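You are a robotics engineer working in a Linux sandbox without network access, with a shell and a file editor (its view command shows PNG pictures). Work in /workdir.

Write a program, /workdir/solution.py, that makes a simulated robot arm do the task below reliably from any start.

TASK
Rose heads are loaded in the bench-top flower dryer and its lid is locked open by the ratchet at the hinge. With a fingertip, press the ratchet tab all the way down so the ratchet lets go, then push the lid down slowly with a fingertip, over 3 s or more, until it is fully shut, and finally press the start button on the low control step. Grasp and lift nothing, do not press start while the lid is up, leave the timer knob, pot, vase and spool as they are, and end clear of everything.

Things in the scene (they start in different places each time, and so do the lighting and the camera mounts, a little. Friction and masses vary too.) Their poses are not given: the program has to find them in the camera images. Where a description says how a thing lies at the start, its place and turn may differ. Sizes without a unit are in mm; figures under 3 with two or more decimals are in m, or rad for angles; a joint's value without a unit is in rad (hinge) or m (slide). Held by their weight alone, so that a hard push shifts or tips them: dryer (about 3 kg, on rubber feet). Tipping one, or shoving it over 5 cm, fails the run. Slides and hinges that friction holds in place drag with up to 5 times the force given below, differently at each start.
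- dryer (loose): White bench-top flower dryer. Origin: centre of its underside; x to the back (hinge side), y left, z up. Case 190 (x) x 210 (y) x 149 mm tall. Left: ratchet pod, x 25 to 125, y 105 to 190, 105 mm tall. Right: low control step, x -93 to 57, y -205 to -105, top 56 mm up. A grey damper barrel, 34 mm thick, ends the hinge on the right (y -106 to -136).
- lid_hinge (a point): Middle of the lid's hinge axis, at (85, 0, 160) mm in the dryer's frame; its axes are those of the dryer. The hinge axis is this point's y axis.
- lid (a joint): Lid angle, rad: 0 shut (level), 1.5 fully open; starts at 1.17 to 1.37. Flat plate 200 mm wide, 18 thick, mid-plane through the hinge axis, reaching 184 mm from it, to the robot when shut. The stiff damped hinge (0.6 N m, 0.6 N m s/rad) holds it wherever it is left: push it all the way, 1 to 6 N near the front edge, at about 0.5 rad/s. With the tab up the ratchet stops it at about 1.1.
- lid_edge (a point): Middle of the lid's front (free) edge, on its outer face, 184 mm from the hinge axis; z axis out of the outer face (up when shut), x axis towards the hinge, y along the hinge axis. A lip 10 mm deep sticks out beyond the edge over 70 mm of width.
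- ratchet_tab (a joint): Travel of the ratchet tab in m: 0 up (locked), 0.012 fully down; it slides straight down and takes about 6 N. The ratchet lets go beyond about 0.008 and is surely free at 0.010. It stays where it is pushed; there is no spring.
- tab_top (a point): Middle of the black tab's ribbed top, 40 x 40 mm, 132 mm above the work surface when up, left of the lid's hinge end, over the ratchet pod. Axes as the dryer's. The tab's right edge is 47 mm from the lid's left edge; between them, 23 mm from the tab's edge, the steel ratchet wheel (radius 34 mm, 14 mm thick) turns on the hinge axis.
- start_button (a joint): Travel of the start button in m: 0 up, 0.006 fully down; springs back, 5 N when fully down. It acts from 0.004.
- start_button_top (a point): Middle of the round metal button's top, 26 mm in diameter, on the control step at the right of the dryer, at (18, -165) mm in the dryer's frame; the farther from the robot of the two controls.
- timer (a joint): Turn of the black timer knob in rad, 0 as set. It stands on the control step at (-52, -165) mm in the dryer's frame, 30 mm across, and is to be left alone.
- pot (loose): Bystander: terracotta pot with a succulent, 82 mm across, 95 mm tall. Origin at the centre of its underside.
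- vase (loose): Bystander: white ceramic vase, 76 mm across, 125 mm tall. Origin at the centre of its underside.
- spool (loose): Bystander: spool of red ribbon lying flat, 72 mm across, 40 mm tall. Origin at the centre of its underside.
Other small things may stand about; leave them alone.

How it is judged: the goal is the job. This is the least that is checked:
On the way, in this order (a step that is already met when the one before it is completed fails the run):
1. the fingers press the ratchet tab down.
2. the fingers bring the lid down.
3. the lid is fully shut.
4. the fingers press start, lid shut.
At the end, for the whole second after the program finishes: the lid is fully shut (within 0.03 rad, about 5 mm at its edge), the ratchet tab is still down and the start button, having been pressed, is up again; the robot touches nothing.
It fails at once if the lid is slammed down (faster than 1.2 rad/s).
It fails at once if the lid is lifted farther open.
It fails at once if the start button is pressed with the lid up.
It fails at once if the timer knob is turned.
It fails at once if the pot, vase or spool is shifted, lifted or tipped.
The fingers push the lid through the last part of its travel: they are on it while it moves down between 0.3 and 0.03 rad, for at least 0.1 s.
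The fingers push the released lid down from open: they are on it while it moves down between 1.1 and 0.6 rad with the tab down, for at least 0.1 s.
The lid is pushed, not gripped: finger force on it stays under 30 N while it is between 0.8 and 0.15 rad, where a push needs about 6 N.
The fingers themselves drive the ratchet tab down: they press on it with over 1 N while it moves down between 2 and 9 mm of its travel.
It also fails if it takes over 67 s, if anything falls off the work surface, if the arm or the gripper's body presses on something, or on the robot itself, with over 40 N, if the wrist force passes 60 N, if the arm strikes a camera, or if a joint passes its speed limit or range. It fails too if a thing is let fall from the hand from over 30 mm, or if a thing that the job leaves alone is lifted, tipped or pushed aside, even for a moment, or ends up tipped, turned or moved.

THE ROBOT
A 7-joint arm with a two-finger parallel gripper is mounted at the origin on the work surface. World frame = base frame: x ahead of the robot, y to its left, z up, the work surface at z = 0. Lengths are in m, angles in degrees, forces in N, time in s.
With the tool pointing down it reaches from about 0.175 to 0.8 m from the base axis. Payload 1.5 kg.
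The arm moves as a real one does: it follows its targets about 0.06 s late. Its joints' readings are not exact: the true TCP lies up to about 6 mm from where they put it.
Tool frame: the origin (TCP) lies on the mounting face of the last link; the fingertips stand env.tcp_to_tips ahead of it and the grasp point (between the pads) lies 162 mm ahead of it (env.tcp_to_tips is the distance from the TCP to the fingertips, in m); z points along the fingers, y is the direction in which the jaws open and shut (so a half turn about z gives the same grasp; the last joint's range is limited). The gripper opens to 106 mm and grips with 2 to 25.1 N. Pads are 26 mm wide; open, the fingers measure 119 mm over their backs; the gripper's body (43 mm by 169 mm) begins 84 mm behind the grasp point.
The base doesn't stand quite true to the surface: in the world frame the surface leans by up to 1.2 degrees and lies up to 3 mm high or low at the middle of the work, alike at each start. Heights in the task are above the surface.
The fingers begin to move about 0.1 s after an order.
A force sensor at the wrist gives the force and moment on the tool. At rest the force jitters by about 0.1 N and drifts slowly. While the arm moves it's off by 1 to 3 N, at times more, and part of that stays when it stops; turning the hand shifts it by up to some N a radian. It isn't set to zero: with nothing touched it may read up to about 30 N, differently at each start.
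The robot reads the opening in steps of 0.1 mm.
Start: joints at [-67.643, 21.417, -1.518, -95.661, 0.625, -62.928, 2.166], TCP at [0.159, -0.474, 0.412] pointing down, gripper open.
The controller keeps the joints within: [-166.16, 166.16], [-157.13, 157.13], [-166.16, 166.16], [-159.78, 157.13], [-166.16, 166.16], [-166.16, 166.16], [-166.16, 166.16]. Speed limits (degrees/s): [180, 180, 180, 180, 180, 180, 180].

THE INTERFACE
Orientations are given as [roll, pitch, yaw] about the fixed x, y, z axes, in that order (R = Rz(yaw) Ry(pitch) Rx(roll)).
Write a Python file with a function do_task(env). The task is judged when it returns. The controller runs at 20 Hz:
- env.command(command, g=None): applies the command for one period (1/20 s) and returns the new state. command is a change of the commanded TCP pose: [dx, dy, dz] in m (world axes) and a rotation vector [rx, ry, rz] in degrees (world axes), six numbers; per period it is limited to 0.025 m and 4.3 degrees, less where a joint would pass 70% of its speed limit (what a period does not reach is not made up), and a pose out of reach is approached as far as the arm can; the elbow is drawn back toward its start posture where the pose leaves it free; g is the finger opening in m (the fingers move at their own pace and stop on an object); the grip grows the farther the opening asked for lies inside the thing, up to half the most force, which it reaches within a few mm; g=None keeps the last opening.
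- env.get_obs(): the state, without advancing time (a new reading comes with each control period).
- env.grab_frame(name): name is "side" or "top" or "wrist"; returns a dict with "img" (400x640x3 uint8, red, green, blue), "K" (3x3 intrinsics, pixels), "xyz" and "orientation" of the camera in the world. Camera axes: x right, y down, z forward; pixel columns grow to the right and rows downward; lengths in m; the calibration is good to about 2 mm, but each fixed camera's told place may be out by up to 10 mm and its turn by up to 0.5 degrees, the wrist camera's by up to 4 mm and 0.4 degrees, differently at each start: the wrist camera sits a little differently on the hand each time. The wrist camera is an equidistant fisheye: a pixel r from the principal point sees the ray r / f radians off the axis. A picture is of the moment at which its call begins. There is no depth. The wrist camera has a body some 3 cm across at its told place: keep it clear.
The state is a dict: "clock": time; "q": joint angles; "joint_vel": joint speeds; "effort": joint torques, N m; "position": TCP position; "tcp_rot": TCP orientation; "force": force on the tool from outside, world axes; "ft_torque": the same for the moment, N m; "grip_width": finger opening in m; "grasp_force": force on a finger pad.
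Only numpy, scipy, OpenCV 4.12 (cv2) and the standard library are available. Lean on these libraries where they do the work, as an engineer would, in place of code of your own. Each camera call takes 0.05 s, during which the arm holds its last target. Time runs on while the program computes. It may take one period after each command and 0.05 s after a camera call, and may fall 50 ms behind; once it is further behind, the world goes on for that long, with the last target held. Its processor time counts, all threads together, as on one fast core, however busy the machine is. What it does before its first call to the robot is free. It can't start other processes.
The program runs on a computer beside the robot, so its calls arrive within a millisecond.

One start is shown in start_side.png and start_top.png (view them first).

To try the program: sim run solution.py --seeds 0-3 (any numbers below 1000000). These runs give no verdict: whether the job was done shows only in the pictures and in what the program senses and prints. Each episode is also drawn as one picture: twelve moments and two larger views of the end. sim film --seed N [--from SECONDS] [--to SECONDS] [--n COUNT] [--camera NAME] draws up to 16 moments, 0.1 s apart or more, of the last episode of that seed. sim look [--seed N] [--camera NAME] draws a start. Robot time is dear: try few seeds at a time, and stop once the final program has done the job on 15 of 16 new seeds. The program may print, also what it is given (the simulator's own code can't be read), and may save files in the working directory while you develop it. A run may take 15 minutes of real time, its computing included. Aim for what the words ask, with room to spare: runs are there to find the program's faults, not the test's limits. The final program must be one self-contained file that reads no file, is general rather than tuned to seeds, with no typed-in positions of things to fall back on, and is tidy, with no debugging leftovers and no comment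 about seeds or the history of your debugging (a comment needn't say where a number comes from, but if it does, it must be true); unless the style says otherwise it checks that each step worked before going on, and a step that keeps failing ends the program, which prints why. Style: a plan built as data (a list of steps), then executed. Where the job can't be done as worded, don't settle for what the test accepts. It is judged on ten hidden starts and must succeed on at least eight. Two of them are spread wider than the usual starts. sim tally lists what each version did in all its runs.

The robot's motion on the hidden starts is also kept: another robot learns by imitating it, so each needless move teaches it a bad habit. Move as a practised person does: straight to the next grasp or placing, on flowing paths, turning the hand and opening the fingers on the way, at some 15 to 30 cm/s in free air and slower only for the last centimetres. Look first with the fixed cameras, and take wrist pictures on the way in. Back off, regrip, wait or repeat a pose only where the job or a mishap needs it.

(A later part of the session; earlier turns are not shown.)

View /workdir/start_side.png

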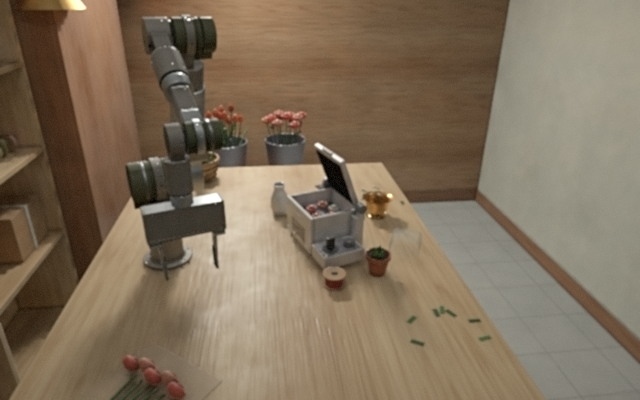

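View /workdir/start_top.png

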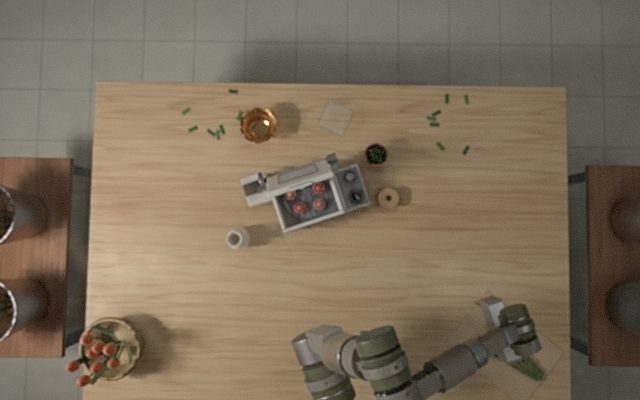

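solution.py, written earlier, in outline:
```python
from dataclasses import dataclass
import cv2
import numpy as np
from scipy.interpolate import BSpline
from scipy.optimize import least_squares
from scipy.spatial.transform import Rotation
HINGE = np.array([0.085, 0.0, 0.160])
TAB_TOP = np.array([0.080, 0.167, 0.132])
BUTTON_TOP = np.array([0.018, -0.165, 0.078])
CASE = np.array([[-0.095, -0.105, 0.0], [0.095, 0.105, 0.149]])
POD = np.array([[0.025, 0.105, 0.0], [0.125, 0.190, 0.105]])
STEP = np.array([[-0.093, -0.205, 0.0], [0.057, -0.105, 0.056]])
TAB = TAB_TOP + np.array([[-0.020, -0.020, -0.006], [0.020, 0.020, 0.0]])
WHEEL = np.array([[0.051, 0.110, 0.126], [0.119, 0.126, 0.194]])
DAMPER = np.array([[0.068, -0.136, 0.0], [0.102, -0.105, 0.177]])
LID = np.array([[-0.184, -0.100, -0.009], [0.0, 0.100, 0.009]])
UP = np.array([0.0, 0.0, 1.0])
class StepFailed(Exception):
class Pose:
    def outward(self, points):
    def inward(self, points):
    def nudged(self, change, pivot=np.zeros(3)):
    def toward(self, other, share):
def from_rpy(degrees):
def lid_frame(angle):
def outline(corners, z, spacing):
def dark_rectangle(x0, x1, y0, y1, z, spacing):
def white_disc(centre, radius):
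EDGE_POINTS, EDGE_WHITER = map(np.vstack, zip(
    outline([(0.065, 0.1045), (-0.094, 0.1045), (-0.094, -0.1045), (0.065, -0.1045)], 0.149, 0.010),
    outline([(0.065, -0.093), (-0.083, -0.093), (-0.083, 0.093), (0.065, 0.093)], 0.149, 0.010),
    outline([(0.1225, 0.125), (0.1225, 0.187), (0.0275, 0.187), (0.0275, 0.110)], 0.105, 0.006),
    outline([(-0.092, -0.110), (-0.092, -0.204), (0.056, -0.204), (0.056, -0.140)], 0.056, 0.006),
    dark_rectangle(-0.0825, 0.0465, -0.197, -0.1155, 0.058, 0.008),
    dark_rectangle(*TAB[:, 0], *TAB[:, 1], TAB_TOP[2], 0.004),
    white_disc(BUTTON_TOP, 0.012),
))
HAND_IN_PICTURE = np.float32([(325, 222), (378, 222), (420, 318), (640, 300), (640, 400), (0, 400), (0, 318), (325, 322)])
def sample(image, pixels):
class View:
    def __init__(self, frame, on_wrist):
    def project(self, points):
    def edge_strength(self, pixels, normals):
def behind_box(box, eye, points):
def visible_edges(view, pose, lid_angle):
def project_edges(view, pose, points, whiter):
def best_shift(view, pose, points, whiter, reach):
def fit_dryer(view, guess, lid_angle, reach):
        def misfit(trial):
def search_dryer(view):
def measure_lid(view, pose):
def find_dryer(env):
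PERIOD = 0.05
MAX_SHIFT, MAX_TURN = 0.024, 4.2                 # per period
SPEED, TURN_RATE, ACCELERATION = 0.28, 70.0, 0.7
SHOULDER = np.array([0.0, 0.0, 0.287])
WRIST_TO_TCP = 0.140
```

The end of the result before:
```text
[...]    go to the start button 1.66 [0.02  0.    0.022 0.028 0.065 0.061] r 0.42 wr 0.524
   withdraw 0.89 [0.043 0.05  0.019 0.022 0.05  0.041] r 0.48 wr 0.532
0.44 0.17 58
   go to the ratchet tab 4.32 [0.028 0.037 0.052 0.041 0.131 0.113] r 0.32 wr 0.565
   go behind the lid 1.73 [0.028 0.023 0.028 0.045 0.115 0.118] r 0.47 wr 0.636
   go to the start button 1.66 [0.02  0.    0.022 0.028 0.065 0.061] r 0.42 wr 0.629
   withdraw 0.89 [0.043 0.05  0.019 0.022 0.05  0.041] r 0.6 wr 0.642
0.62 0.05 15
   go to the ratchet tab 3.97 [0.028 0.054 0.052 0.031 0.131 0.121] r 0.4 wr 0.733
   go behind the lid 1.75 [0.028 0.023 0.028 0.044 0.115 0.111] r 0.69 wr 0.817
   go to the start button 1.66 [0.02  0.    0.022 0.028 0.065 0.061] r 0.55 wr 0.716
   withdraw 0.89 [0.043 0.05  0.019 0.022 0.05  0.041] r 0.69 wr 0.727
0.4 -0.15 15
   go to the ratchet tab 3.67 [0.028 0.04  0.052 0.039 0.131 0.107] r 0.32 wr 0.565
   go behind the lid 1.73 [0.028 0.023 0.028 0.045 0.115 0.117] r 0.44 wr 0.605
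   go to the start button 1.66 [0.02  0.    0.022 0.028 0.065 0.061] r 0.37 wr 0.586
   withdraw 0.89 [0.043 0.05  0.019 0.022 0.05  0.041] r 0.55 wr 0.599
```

```bash
cd /workdir; cat > pl.py <<'E'
import pickle,sys,numpy as np
np.set_printoptions(suppress=True,precision=1,linewidth=160)
for f in sys.argv[1:]:
    L=pickle.load(open(f,'rb')); print(f); f0=np.median([r[4] for r in L['rows'][:5]],0); last=None;k=0
    for n,t,g,tip,F,q in L['rows']:
        k=k+1 if n==last else 0; last=n
        if n.startswith('press') or (n.startswith('push') and (k%4==0 or g[2]<.18)) or k<3: print(n[-10:],round(t,2),g[:3]*1e3,tip*1e3,F-f0)
E
cat solution.py wrap.txt > dev.py; sim run dev.py --seeds 0-1; python3 pl.py data/r_*
```

```text
seed 0: ran (18.54 s, 0.09 s of it while the program computed)
  peaks (forces smoothed over 0.04 s; joint_speed as a share of its limit): {'wrist_N': 27.25, 'joint_speed': 0.35}
  printed:
      fit (array([ 0.5716, -0.0086,  0.    ]), array([ -0. ,  -0. , -19.4]), 'd(tab,btn)mm', array([0.1, 1.1, 0. ]), array([ 8.1, -3.7,  0. ])) 1.2
      fit (array([ 0.5645, -0.0157, -0.0034]), array([  0. ,   0.1, -19.1]), 'd(tab,btn)mm', array([-7.8, -6.4, -3.5]), array([-6. , -7.4, -3.6])) 1.28
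      fit (array([ 0.565 , -0.0177, -0.0058]), array([ -0. ,   0.1, -19. ]), 'd(tab,btn)mm', array([ 0.4, -1.8, -2.4]), array([ 0.6, -2. , -2.2])) 1.28
      fit (array([ 0.5669, -0.0175, -0.0042]), array([  0.,   0., -19.]), 'd(tab,btn)mm', array([1.8, 0.3, 1.6]), array([2. , 0.2, 1.5])) 1.28
      fit (array([ 0.5651, -0.0169, -0.0029]), array([  0.,   0., -19.]), 'd(tab,btn)mm', array([-1.9,  0.7,  1.4]), array([-1.7,  0.6,  1.3])) 0.0
      fit (array([ 0.5651, -0.0169, -0.0029]), array([  0.,   0., -19.]), 'd(tab,btn)mm', array([0., 0., 0.]), array([0., 0., 0.])) 0.0
    data/r_1799217733_42323.pkl
seed 1: ran (17.58 s, 0.08 s of it while the program computed)
  peaks (forces smoothed over 0.04 s; joint_speed as a share of its limit): {'wrist_N': 26.4, 'joint_speed': 0.3}
  printed:
      fit (array([ 0.4524,  0.0826, -0.    ]), array([ 0. ,  0. , 40.9]), 'd(tab,btn)mm', array([-1.4, -2.9, -0. ]), array([ 8.2,  2.5, -0.1])) 1.2
      fit (array([ 0.4562,  0.061 , -0.0049]), array([ 0.1,  0.1, 40.5]), 'd(tab,btn)mm', array([  5.3, -21.4,  -4.6]), array([  3.1, -22.5,  -5.1])) 1.2
      fit (array([ 0.4597,  0.0572, -0.0039]), array([-0. ,  0. , 40.6]), 'd(tab,btn)mm', array([ 2.7, -3.7,  0.7]), array([ 3.6, -3.3,  1.4])) 1.2
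      fit (array([ 0.4624,  0.0575, -0.0045]), array([-0. ,  0. , 40.5]), 'd(tab,btn)mm', array([ 3.2,  0.3, -0.6]), array([ 2.5, -0. , -0.7])) 1.2
      fit (array([ 0.4585,  0.0572, -0.0051]), array([ 0. ,  0. , 40.5]), 'd(tab,btn)mm', array([-4. , -0.3, -0.7]), array([-3.9, -0.2, -0.7])) 0.0
      fit (array([ 0.4585,  0.0572, -0.0051]), array([ 0. ,  0. , 40.5]), 'd(tab,btn)mm', array([-0.,  0.,  0.]), array([-0.,  0.,  0.])) 0.0
    data/r_1799217733_40080.pkl
seed 0 drawn, picture: /workdir/pics/film_10_0.png
seed 1 drawn, picture: /workdir/pics/film_10_1.png
2 run
data/r_1799217733_40080.pkl
atchet tab 0.18 [-583.9 -228.4  238.6] [-585.5 -229.   238.4] [0.6 0.9 0. ]
atchet tab 0.23 [-582.2 -227.6  238.8] [-585.3 -229.   238.9] [ 0.  -0.1 -0.5]
atchet tab 0.28 [-578.2 -225.8  239.2] [-583.1 -228.5  239.5] [ 0.3 -0.2  0.4]
t tab down 4.28 [ 80.  167.  143.3] [ 79.8 167.  144.8] [ 0.8  1.7 -0.4]
t tab down 4.33 [ 80.  167.  142.5] [ 79.3 167.2 143.9] [0.2 1.7 0.5]
t tab down 4.38 [ 80.  167.  141.8] [ 78.8 167.4 143. ] [0.4 2.1 0.2]
t tab down 4.43 [ 80. 167. 141.] [ 79.1 167.3 142.4] [0.3 1.7 0.2]
t tab down 4.48 [ 80.  167.  140.2] [ 79.4 167.3 141.7] [0.3 1.9 0.2]
t tab down 4.53 [ 80.  167.  139.5] [ 79.4 167.4 140.8] [ 0.6  1.7 -0. ]
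t tab down 4.58 [ 80.  167.  138.8] [ 79.4 167.4 139.9] [0.4 1.4 0.4]
t tab down 4.63 [ 80. 167. 138.] [ 79.4 167.4 139.1] [ 1.1  1.4 -0.1]
t tab down 4.68 [ 80.  167.  137.2] [ 79.5 167.4 138.3] [ 0.6  1.5 -0.2]
t tab down 4.73 [ 80.  167.  136.5] [ 79.5 167.4 137.5] [0.5 1.6 0.3]
t tab down 4.78 [ 80.  167.  135.8] [ 79.5 167.4 136.7] [ 0.4  1.7 -0.2]
t tab down 4.83 [ 80. 167. 135.] [ 79.6 167.4 135.9] [0.5 1.8 0.3]
t tab down 4.88 [ 80.  167.  134.2] [ 79.6 167.5 135.2] [ 0.3  1.5 -0. ]
t tab down 4.93 [ 80.  167.  133.5] [ 79.6 167.5 134.4] [0.2 1.8 0.2]
t tab down 4.98 [ 80.  167.  132.8] [ 79.6 167.4 134.2] [-1.5  2.2  6.1]
t tab down 5.03 [ 80. 167. 132.] [ 79.7 167.4 134.1] [-2.   2.6  8.2]
t tab down 5.08 [ 80.  167.  131.2] [ 79.6 167.5 133.4] [-1.7  3.2  7.9]
t tab down 5.13 [ 80.  167.  130.5] [ 79.6 167.4 132.6] [-1.2  2.5  8. ]
t tab down 5.18 [ 80.  167.  129.8] [ 79.6 167.4 131.9] [-1.6  2.8  8.4]
t tab down 5.23 [ 80. 167. 129.] [ 79.6 167.4 131.1] [-1.1  3.1  7.8]
t tab down 5.28 [ 80.  167.  128.2] [ 79.6 167.5 130.4] [-1.9  2.8  7.5]
t tab down 5.33 [ 80.  167.  127.5] [ 79.6 167.5 129.6] [-1.9  3.   7.7]
t tab down 5.38 [ 80.  167.  126.8] [ 79.6 167.5 128.9] [-2.   2.7  7.7]
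t tab down 5.43 [ 80. 167. 126.] [ 79.6 167.5 128.1] [-1.6  2.4  7.5]
t tab down 5.48 [ 80.  167.  125.2] [ 79.6 167.5 127.4] [-1.6  3.   7.8]
t tab down 5.53 [ 80.  167.  124.5] [ 79.6 167.5 126.6] [-1.5  2.5  8.3]
t tab down 5.58 [ 80.  167.  123.8] [ 79.6 167.5 125.8] [-1.5  2.8  7.8]
t tab down 5.63 [ 80. 167. 123.] [ 79.6 167.5 125.1] [-1.2  2.9  7.9]
t tab down 5.68 [ 80.  167.  122.2] [ 79.6 167.5 124.3] [-1.7  2.8  7.5]
t tab down 5.73 [ 80.  167.  121.5] [ 79.6 167.5 123.6] [-1.6  3.2  7.8]
t tab down 5.78 [ 80.  167.  120.8] [ 79.6 167.5 122.8] [-1.5  2.7  7.5]
t tab down 5.83 [ 80. 167. 120.] [ 79.6 167.5 122.1] [-2.   3.  11.8]
t tab down 5.88 [ 80.  167.  119.2] [ 79.6 167.6 122. ] [-3.1  3.6 13.8]
t tab down 5.93 [ 80.  167.  118.5] [ 79.7 167.5 122. ] [-4.2  4.  17.9]
t tab down 5.98 [ 80.  167.  117.8] [ 79.7 167.5 121.9] [-5.5  4.7 21.5]
t tab down 6.03 [ 80. 167. 117.] [ 79.8 167.5 121.8] [-6.4  5.  25.5]
nd the lid 6.08 [ 80.  167.  118.8] [ 79.7 167.5 121.7] [-6.5  4.8 26.1]
nd the lid 6.13 [ 80.  167.  120.6] [ 79.7 167.5 121.9] [-4.7  4.2 19. ]
nd the lid 6.18 [ 80.  167.  124.9] [ 79.6 167.5 122.1] [-1.9  2.3  6.4]
e lid shut 7.83 [ 59.7   0.  322.2] [ 61.8   0.3 323.6] [-0.2  2.3  1.1]
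e lid shut 7.88 [ 56.8   0.  321.6] [ 60.    1.1 323.1] [ 1.1  1.9 -0.2]
e lid shut 7.93 [ 54.    0.  320.9] [ 57.3   1.8 322. ] [0.2 1.6 0.4]
e lid shut 8.03 [ 48.4   0.  319.5] [ 51.2   1.1 320.5] [ 0.4  2.5 -0.2]
e lid shut 8.23 [ 37.4   0.  316.1] [ 43.3   0.9 318.4] [5.  2.2 2.3]
e lid shut 8.43 [ 26.6   0.  312. ] [ 34.    1.  315.2] [6.7 2.3 3.4]
e lid shut 8.63 [ 16.1   0.  307. ] [ 23.3   1.1 310.6] [6.  3.  3.8]
e lid shut 8.83 [  6.    0.  301.4] [ 12.8   1.2 305.2] [5.5 2.2 4.2]
e lid shut 9.03 [ -3.7   0.  295.1] [  2.7   1.3 299.1] [5.1 2.5 3.8]
e lid shut 9.23 [-12.9   0.  288.1] [ -7.8   1.4 291.6] [5.6 3.3 4.8]
e lid shut 9.43 [-21.6   0.  280.5] [-17.1   1.5 283.9] [5.2 4.  4.3]
e lid shut 9.63 [-29.7   0.  272.3] [-25.5   1.6 275.8] [4.6 4.2 3.9]
e lid shut 9.83 [-37.3   0.  263.5] [-33.3   1.8 267.1] [5.  3.9 4.3]
e lid shut 10.03 [-44.2   0.  254.3] [-40.4   1.9 258. ] [5.  4.1 3.8]
e lid shut 10.23 [-50.5   0.  244.5] [-46.4   2.1 249.1] [5.2 4.6 5. ]
e lid shut 10.43 [-56.1   0.  234.4] [-52.2   2.2 239. ] [5.1 5.2 5. ]
e lid shut 10.63 [-60.9   0.  223.9] [-57.3   2.4 228.6] [5.1 5.  3.3]
e lid shut 10.83 [-65.    0.  213.1] [-61.6   2.5 217.8] [4.9 7.2 4.6]
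e lid shut 11.03 [-68.3   0.  202. ] [-65.2   2.7 206.8] [4.2 6.3 5.3]
e lid shut 11.23 [-70.9   0.  190.7] [-67.9   2.9 195.4] [4.9 7.  5.2]
e lid shut 11.43 [-72.2   0.  182.4] [-70.1   2.5 185.8] [3.6 6.  4. ]
e lid shut 11.53 [-72.6   0.  179.6] [-70.8   2.2 182.6] [3.8 5.1 4.4]
e lid shut 11.58 [-72.7   0.  178.5] [-71.    2.2 181.3] [4.  5.7 4.4]
e lid shut 11.63 [-72.8   0.  177.4] [-71.1   2.2 180.1] [3.4 5.7 4.4]
e lid shut 11.68 [-72.9   0.  176.6] [-71.4   2.  179.1] [3.  4.9 4. ]
e lid shut 11.73 [-73.    0.  175.8] [-71.5   2.  178.2] [3.7 5.1 4.1]
e lid shut 11.78 [-73.1   0.  175.1] [-71.5   2.1 177.4] [4.2 5.3 3.8]
e lid shut 11.83 [-73.1   0.  174.4] [-71.7   2.  176.8] [3.7 5.4 4.6]
e lid shut 11.88 [-73.2   0.  173.8] [-71.9   1.8 176.1] [3.4 5.7 4.7]
e lid shut 11.93 [-73.2   0.  173.1] [-72.1   1.6 175.3] [3.6 4.8 4.8]
e lid shut 11.98 [-73.3   0.  172.5] [-72.4   1.4 174.4] [3.3 4.2 4.3]
e lid shut 12.03 [-73.3   0.  171.8] [-72.7   1.1 173.6] [3.8 4.4 4.6]
e lid shut 12.08 [-73.4   0.  171.2] [-73.    0.9 172.7] [3.8 4.6 3.8]
e lid shut 12.13 [-73.4   0.  170.5] [-73.3   0.7 171.9] [3.4 4.9 4.1]
e lid shut 12.18 [-73.5   0.  169.8] [-73.5   0.4 171.1] [3.3 4.7 4.6]
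e lid shut 12.23 [-73.5   0.  169.2] [-73.7   0.3 170.3] [3.4 5.1 4.6]
e lid shut 12.28 [-73.5   0.  168.5] [-73.7   0.3 170.1] [ 2.9  5.8 10.1]
e lid shut 12.33 [-73.6   0.  167.9] [-73.8   0.3 170.1] [ 2.2  6.5 13.8]
art button 12.38 [-73.5  -0.  169.2] [-73.8   0.2 170. ] [ 2.   7.2 15.5]
art button 12.43 [-73.5  -0.1 171.4] [-73.8   0.3 170.1] [ 3.2  5.7 10.6]
art button 12.48 [-73.2  -0.6 175.7] [-75.4   0.1 170.4] [0.6 1.8 0.2]
art button 14.08 [  18.  -165.    89.2] [  16.6 -164.5   89. ] [0.8 1.6 0.1]
art button 14.13 [  18.  -165.    88.5] [  17.3 -165.2   89.3] [0.5 1.7 0.4]
art button 14.18 [  18.  -165.    87.8] [  17.5 -165.3   88.7] [1.2 0.7 0.8]
art button 14.23 [  18. -165.   87.] [  17.3 -164.8   88.1] [0.3 1.9 0.3]
art button 14.28 [  18.  -165.    86.2] [  17.6 -165.    87.8] [0.5 1.9 0.5]
art button 14.33 [  18.  -165.    85.5] [  17.8 -165.1   87.2] [0.2 1.6 0.3]
art button 14.38 [  18.  -165.    84.7] [  17.7 -164.9   86.3] [0.2 1.8 0.4]
art button 14.43 [  18. -165.   84.] [  17.6 -164.8   85.3] [ 0.6  2.  -0.3]
art button 14.48 [  18.  -165.    83.2] [  17.6 -164.8   84.5] [ 0.5  2.5 -0.5]
art button 14.53 [  18.  -165.    82.5] [  17.6 -164.8   83.6] [ 0.4  2.1 -0.2]
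art button 14.58 [  18.  -165.    81.7] [  17.6 -164.8   82.9] [ 0.5  2.4 -0.2]
art button 14.63 [  18. -165.   81.] [  17.6 -164.8   82. ] [ 0.7  1.6 -0.1]
art button 14.68 [  18.  -165.    80.2] [  17.6 -164.7   81.2] [0.5 1.8 0.1]
art button 14.73 [  18.  -165.    79.5] [  17.6 -164.7   80.5] [0.4 2.1 0.1]
art button 14.78 [  18.  -165.    78.7] [  17.6 -164.7   79.7] [0.5 1.4 0.1]
art button 14.83 [  18. -165.   78.] [  17.6 -164.7   79. ] [0.6 1.9 1.3]
art button 14.88 [  18.  -165.    77.2] [  17.6 -164.7   78.5] [0.5 2.1 2.2]
art button 14.93 [  18.  -165.    76.5] [  17.6 -164.7   77.9] [0.1 2.6 2.2]
art button 14.98 [  18.  -165.    75.7] [  17.6 -164.7   77.1] [0.3 2.4 2.9]
art button 15.03 [  18. -165.   75.] [  17.6 -164.7   76.4] [-0.2  2.1  3.2]
art button 15.08 [  18.  -165.    74.2] [  17.6 -164.7   75.7] [-0.1  2.3  3.7]
art button 15.13 [  18.  -165.    73.5] [  17.6 -164.7   74.9] [-0.3  2.6  4. ]
art button 15.18 [  18.  -165.    72.7] [  17.6 -164.7   74.2] [-0.3  2.8  3.9]
art button 15.23 [  18. -165.   72.] [  17.6 -164.7   73.4] [-0.3  3.4  4.7]
art button 15.28 [  18.  -165.    71.2] [  17.7 -164.7   73.1] [-0.6  4.1  7.7]
art button 15.33 [  18.  -165.    70.5] [  17.7 -164.7   73. ] [-0.9  4.6 10.2]
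art button 15.38 [  18.  -165.    69.7] [  17.7 -164.7   72.9] [-1.1  5.1 13.5]
withdraw 15.43 [  18.  -165.    70.6] [  17.7 -164.7   72.9] [-1.5  5.7 15.4]
withdraw 15.48 [  18.  -165.    73.3] [  17.7 -164.7   72.9] [-1.3  5.1 13.3]
withdraw 15.53 [  18.  -165.    77.6] [  17.6 -164.6   73.2] [0.5 2.5 3.9]
data/r_1799217733_42323.pkl
atchet tab 0.19 [-233.4 -574.   238.5] [-233.8 -575.7  238.3] [ 0.2  0.9 -0. ]
atchet tab 0.24 [-233.1 -572.2  238.6] [-233.7 -575.5  238.8] [ 0.   0.  -0.3]
atchet tab 0.29 [-232.3 -568.   239. ] [-232.7 -573.4  239.4] [ 1.1 -0.2  0. ]
t tab down 4.14 [ 80.  167.  143.3] [ 78.8 166.3 143.1] [ 0.3 -1.1 -0.3]
t tab down 4.19 [ 80.  167.  142.5] [ 78.8 166.3 143.1] [ 0.2 -1.1  0.2]
t tab down 4.24 [ 80.  167.  141.8] [ 79.1 166.6 142.8] [ 0.4 -0.7  0.6]
t tab down 4.29 [ 80. 167. 141.] [ 79.2 166.6 142.1] [ 0.  -0.6 -0. ]
t tab down 4.34 [ 80.  167.  140.2] [ 79.3 166.5 141.3] [ 0.1 -0.9 -0.3]
t tab down 4.39 [ 80.  167.  139.5] [ 79.3 166.5 140.5] [-0.2 -0.6 -0.1]
t tab down 4.44 [ 80.  167.  138.8] [ 79.4 166.4 139.7] [ 0.3 -0.7 -0.1]
t tab down 4.49 [ 80. 167. 138.] [ 79.5 166.5 138.9] [ 0.  -0.3 -0.3]
t tab down 4.54 [ 80.  167.  137.2] [ 79.5 166.6 138.1] [ 0.2 -0.4 -0. ]
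t tab down 4.59 [ 80.  167.  136.5] [ 79.6 166.6 137.4] [ 0.5 -0.5 -0.3]
t tab down 4.64 [ 80.  167.  135.8] [ 79.6 166.6 136.6] [ 0.6 -0.6  0.1]
t tab down 4.69 [ 80. 167. 135.] [ 79.6 166.6 135.8] [-0.  -1.2  0.2]
t tab down 4.74 [ 80.  167.  134.2] [ 79.6 166.6 135.1] [ 0.2 -0.9  0.3]
t tab down 4.79 [ 80.  167.  133.5] [ 79.6 166.6 134.4] [ 0.1 -1.  -0.1]
t tab down 4.84 [ 80.  167.  132.8] [ 79.6 166.6 133.6] [ 0.1 -0.6  0.2]
t tab down 4.89 [ 80. 167. 132.] [ 79.6 166.6 132.8] [ 0.4 -0.7  0. ]
t tab down 4.94 [ 80.  167.  131.2] [ 79.6 166.7 132.1] [ 0.5 -0.4  0.4]
t tab down 4.99 [ 80.  167.  130.5] [ 79.7 166.6 131.9] [-0.2 -0.9  2.4]
t tab down 5.04 [ 80.  167.  129.8] [ 79.7 166.7 131.8] [-1.5 -1.6  5. ]
t tab down 5.09 [ 80. 167. 129.] [ 79.8 166.6 131.8] [-2.2 -1.3  6.6]
t tab down 5.14 [ 80.  167.  128.2] [ 79.8 166.6 131.8] [-3.1 -1.8  8.7]
t tab down 5.19 [ 80.  167.  127.5] [ 79.8 166.6 131.7] [-3.4 -2.2 10.2]
t tab down 5.24 [ 80.  167.  126.8] [ 79.8 166.7 131.3] [-3.4 -2.4 10.6]
t tab down 5.29 [ 80. 167. 126.] [ 79.7 166.7 130.5] [-3.3 -2.2 10.3]
t tab down 5.34 [ 80.  167.  125.2] [ 79.8 166.7 129.7] [-3.4 -1.9 10.4]
t tab down 5.39 [ 80.  167.  124.5] [ 79.8 166.6 128.9] [-3.8 -1.7 10.1]
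t tab down 5.44 [ 80.  167.  123.8] [ 79.7 166.7 128.2] [-3.8 -2.  10.6]
t tab down 5.49 [ 80. 167. 123.] [ 79.7 166.7 127.4] [-3.3 -2.2 10.7]
t tab down 5.54 [ 80.  167.  122.2] [ 79.7 166.7 126.7] [-3.4 -2.  10.4]
t tab down 5.59 [ 80.  167.  121.5] [ 79.7 166.7 125.9] [-4.1 -1.9 10.4]
t tab down 5.64 [ 80.  167.  120.8] [ 79.7 166.7 125.1] [-3.8 -2.  10.2]
t tab down 5.69 [ 80. 167. 120.] [ 79.7 166.7 124.3] [-3.4 -2.  10.7]
t tab down 5.74 [ 80.  167.  119.2] [ 79.7 166.6 123.6] [-3.  -2.1 10.8]
t tab down 5.79 [ 80.  167.  118.5] [ 79.7 166.7 122.8] [-3.1 -2.4 10.8]
t tab down 5.84 [ 80.  167.  117.8] [ 79.7 166.7 122.1] [-3.  -2.1 10.1]
t tab down 5.89 [ 80. 167. 117.] [ 79.7 166.6 121.4] [-3.5 -2.4 10.7]
t tab down 5.94 [ 80.  167.  116.2] [ 79.6 166.7 120.6] [-3.1 -1.8 10.4]
t tab down 5.99 [ 80.  167.  115.5] [ 79.6 166.7 119.8] [-3.2 -1.3 10.3]
t tab down 6.04 [ 80.  167.  114.7] [ 79.7 166.7 119.6] [-4.1 -2.  13.2]
t tab down 6.09 [ 80. 167. 114.] [ 79.7 166.7 119.6] [-4.8 -2.3 15. ]
t tab down 6.14 [ 80.  167.  113.2] [ 79.7 166.7 119.6] [-5.7 -2.4 16.5]
t tab down 6.19 [ 80.  167.  112.5] [ 79.7 166.7 119.5] [-6.3 -2.8 18. ]
t tab down 6.24 [ 80.  167.  111.7] [ 79.8 166.7 119.5] [-7.3 -2.7 20. ]
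t tab down 6.29 [ 80. 167. 111.] [ 79.8 166.7 119.4] [-7.7 -3.5 21.9]
t tab down 6.34 [ 80.  167.  110.2] [ 79.8 166.6 119.4] [-8.2 -3.3 23.6]
t tab down 6.39 [ 80.  167.  109.5] [ 79.8 166.7 119.4] [-8.8 -3.7 25.5]
nd the lid 6.44 [ 80.  167.  111.3] [ 79.9 166.7 119.4] [-9.3 -3.6 25.5]
nd the lid 6.49 [ 80.  167.  113.1] [ 79.9 166.7 119.4] [-8.5 -3.6 22.9]
nd the lid 6.54 [ 80.  167.  117.4] [ 79.7 166.6 119.5] [-6.4 -3.2 16.8]
e lid shut 8.24 [ 72.7   0.  324.2] [ 75.8  -1.3 327.8] [ 0.5 -0.4  1.5]
e lid shut 8.29 [ 69.9   0.  323.8] [ 73.5  -1.  325.8] [ 1.5 -0.3 -0.6]
e lid shut 8.34 [ 67.    0.  323.4] [ 70.   -1.2 323.9] [ 0.  -1.5  0.8]
e lid shut 8.44 [ 61.3   0.  322.5] [ 64.1  -0.6 323.1] [-0.2 -1.2  0.1]
e lid shut 8.64 [ 50.   0. 320.] [ 52.8  -0.3 321. ] [ 0.2 -1.9  0.9]
e lid shut 8.84 [ 38.9   0.  316.7] [ 46.   -0.4 319.5] [ 6.7 -0.2  0. ]
e lid shut 9.04 [ 28.1   0.  312.6] [ 35.2  -0.4 316.1] [ 6.6 -0.7  1.8]
e lid shut 9.24 [ 17.6   0.  307.8] [ 24.5  -0.3 311.9] [ 6.5 -0.   1.4]
e lid shut 9.44 [  7.4   0.  302.3] [ 14.2  -0.3 306.9] [5.6 0.  3.8]
e lid shut 9.64 [ -2.3   0.  296. ] [  4.2  -0.3 301.3] [ 7.  -0.8  3.9]
e lid shut 9.84 [-11.6   0.  289.1] [ -6.2  -0.2 294.2] [4.9 0.1 5.2]
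e lid shut 10.04 [-20.4   0.  281.6] [-17.6  -0.1 285.2] [3.3 0.7 4.9]
e lid shut 10.24 [-28.6   0.  273.5] [-26.3  -0.1 277.1] [2.1 0.3 5.8]
e lid shut 10.44 [-36.3   0.  264.8] [-34.3   0.  268.6] [2.4 0.9 5.5]
e lid shut 10.64 [-43.3   0.  255.6] [-41.7   0.1 259.4] [ 3.6 -1.2  5.4]
e lid shut 10.84 [-49.6   0.  245.9] [-48.4   0.2 249.9] [ 2.5 -0.5  4.7]
e lid shut 11.04 [-55.3   0.  235.9] [-54.3   0.3 240.1] [ 2.9 -0.1  5.4]
e lid shut 11.24 [-60.2   0.  225.4] [-59.4   0.4 230.2] [1.9 0.8 5.2]
e lid shut 11.44 [-64.5   0.  214.6] [-64.    0.5 219.4] [ 2.1 -0.4  4.1]
e lid shut 11.64 [-67.9   0.  203.6] [-67.9   0.6 208.4] [ 1.6 -0.2  6.9]
e lid shut 11.84 [-70.5   0.  192.3] [-70.9   0.8 197. ] [ 1.  -0.2  5.6]
e lid shut 12.04 [-72.1   0.  183.4] [-73.    0.8 186.8] [1.  0.4 4.7]
e lid shut 12.19 [-72.6   0.  179.1] [-73.9   0.9 181.1] [0.4 1.  4.8]
e lid shut 12.24 [-72.8   0.  178. ] [-74.    0.9 179.6] [0.1 2.  4.6]
e lid shut 12.29 [-72.9   0.  177.1] [-74.2   0.9 178.3] [-0.4  2.   4.6]
e lid shut 12.34 [-72.9   0.  176.2] [-74.3   0.9 177.3] [-0.4  2.5  4.8]
e lid shut 12.39 [-73.    0.  175.5] [-74.4   0.9 176.3] [-1.   2.6  4.5]
e lid shut 12.44 [-73.1   0.  174.8] [-74.5   0.9 175.4] [-1.5  2.9  4.9]
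e lid shut 12.49 [-73.1   0.  174.2] [-74.5   0.9 174.7] [-1.4  3.4  4.9]
e lid shut 12.54 [-73.2   0.  173.5] [-74.6   0.9 174.1] [-1.3  3.5  4.8]
e lid shut 12.59 [-73.2   0.  172.9] [-74.6   0.9 173.4] [-1.8  3.7  4.7]
e lid shut 12.64 [-73.3   0.  172.2] [-74.7   0.8 172.7] [-2.   3.8  5. ]
e lid shut 12.69 [-73.3   0.  171.5] [-74.6   0.7 172.1] [-2.   3.4  4.6]
e lid shut 12.74 [-73.4   0.  170.9] [-74.6   0.5 171.4] [-1.9  3.4  5.1]
e lid shut 12.79 [-73.4   0.  170.2] [-74.5   0.3 170.8] [-2.3  4.   4.7]
e lid shut 12.84 [-73.5   0.  169.6] [-74.4   0.1 170.1] [-2.3  3.8  5. ]
e lid shut 12.89 [-73.5   0.  168.9] [-74.4  -0.1 169.6] [-2.5  3.6  7.9]
e lid shut 12.94 [-73.5   0.  168.2] [-74.4  -0.  169.5] [-3.2  3.6  9.1]
e lid shut 12.99 [-73.6   0.  167.6] [-74.4  -0.1 169.5] [-4.1  3.4 12.6]
e lid shut 13.04 [-73.6   0.  166.9] [-74.4  -0.1 169.4] [-4.9  3.6 15. ]
art button 13.09 [-73.6  -0.  168.2] [-74.4  -0.1 169.4] [-5.3  3.6 15.8]
art button 13.14 [-73.5  -0.1 170.5] [-74.4  -0.1 169.4] [-3.5  3.7 12.8]
art button 13.19 [-73.3  -0.6 174.8] [-74.4  -0.6 169.6] [0.6 2.8 0.5]
art button 14.79 [  18.  -165.    89.2] [  17.3 -165.6   89.4] [-0.1 -0.6  0.1]
art button 14.84 [  18.  -165.    88.5] [  18.2 -165.6   89.7] [-0.2 -0.6  0. ]
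art button 14.89 [  18.  -165.    87.8] [  18.4 -165.6   89.2] [ 0.1 -1.   0.1]
art button 14.94 [  18. -165.   87.] [  18.  -165.6   88.5] [-0.3 -1.1 -0. ]
art button 14.99 [  18.  -165.    86.2] [  18.1 -165.5   87.8] [ 0.  -0.5  0.1]
art button 15.04 [  18.  -165.    85.5] [  18.1 -165.5   87. ] [-0.4 -0.8 -0. ]
art button 15.09 [  18.  -165.    84.7] [  17.9 -165.5   86.1] [-0.5 -0.3  0.3]
art button 15.14 [  18. -165.   84.] [  17.9 -165.6   85.2] [-0.7 -0.5  0. ]
art button 15.19 [  18.  -165.    83.2] [  17.8 -165.5   84.4] [ 0.3 -0.2  0.3]
art button 15.24 [  18.  -165.    82.5] [  17.8 -165.5   83.6] [ 0.3 -0.1 -0. ]
art button 15.29 [  18.  -165.    81.7] [  17.7 -165.6   82.7] [-0.2 -0.2 -0. ]
art button 15.34 [  18. -165.   81.] [  17.7 -165.6   82. ] [-0.3 -0.8 -0.2]
art button 15.39 [  18.  -165.    80.2] [  17.7 -165.5   81.2] [ 0.3 -1.   0.2]
art button 15.44 [  18.  -165.    79.5] [  17.7 -165.5   80.4] [ 0.1 -0.6  0.3]
art button 15.49 [  18.  -165.    78.7] [  17.7 -165.6   79.7] [-0.2 -0.7  0.2]
art button 15.54 [  18. -165.   78.] [  17.7 -165.6   78.9] [-0.1 -0.9  0.1]
art button 15.59 [  18.  -165.    77.2] [  17.7 -165.5   78.1] [ 0.2 -1.   0.3]
art button 15.64 [  18.  -165.    76.5] [  17.7 -165.5   77.4] [ 0.7 -0.8  0. ]
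art button 15.69 [  18.  -165.    75.7] [  17.7 -165.5   76.6] [ 0.4 -0.7 -0.3]
art button 15.74 [  18. -165.   75.] [  17.7 -165.5   75.9] [ 0.8 -0.2  1.1]
art button 15.79 [  18.  -165.    74.2] [  17.7 -165.5   75.4] [0.1 0.1 1.5]
art button 15.84 [  18.  -165.    73.5] [  17.7 -165.5   74.8] [-0.5  0.1  1.9]
art button 15.89 [  18.  -165.    72.7] [  17.7 -165.5   74. ] [-0.3 -0.1  2.3]
art button 15.94 [  18. -165.   72.] [  17.7 -165.5   73.3] [-0.9  0.2  2.7]
art button 15.99 [  18.  -165.    71.2] [  17.7 -165.5   72.6] [-1.2 -0.2  3.6]
art button 16.04 [  18.  -165.    70.5] [  17.7 -165.5   71.8] [-0.6 -0.4  3.9]
art button 16.09 [  18.  -165.    69.7] [  17.7 -165.5   71.1] [-0.9  0.2  4.4]
art button 16.14 [  18. -165.   69.] [  17.8 -165.5   70.3] [-1.   0.2  4.6]
art button 16.19 [  18.  -165.    68.2] [  17.7 -165.5   69.7] [-1.4  0.5  9.3]
art button 16.24 [  18.  -165.    67.5] [  17.7 -165.5   69.7] [-2.6  0.4 10.3]
art button 16.29 [  18.  -165.    66.7] [  17.8 -165.5   69.6] [-3.6  0.7 13.8]
withdraw 16.34 [  18.  -165.    67.6] [  17.8 -165.5   69.5] [-3.9  0.8 14.9]
withdraw 16.39 [  18.  -165.    70.3] [  17.8 -165.5   69.6] [-3.5  0.4 13.3]
withdraw 16.44 [  18.  -165.    74.6] [  17.7 -165.4   70. ] [-0.4 -0.9  3.8]
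```

View /workdir/pics/film_10_0.png

```bash
cd /workdir; cat > ov.py <<'E'
from solution import *
import pickle,sys
rows=[]
for f in sys.argv[1:]:
    L=pickle.load(open(f,'rb')); ims=[]
    for (n,fr),(gp,gq,lid,res) in zip(L['frames'],L['fits']):
        v=View(fr,n=='wrist'); g=Pose(gp,Rotation.from_quat(gq)); p=g if res is None else Pose(res[0],Rotation.from_quat(res[1]))
        im=fr['img'][...,::-1].copy()
        for q in v.project(p.outward(EDGE_POINTS[visible_edges(v,g,lid)])): im[int(np.clip(round(q[1]),0,399)),int(np.clip(round(q[0]),0,639))]=(0,255,0) if res else (0,0,255)
        ims.append(im[:360,120:520] if 0 else im)
    ims+=[im*0]*9
    rows+= [np.hstack(ims[:3]),np.hstack(ims[3:6])]
cv2.imwrite('m.png',np.vstack(rows))
E
python3 ov.py data/r_*
```

View /workdir/m.png

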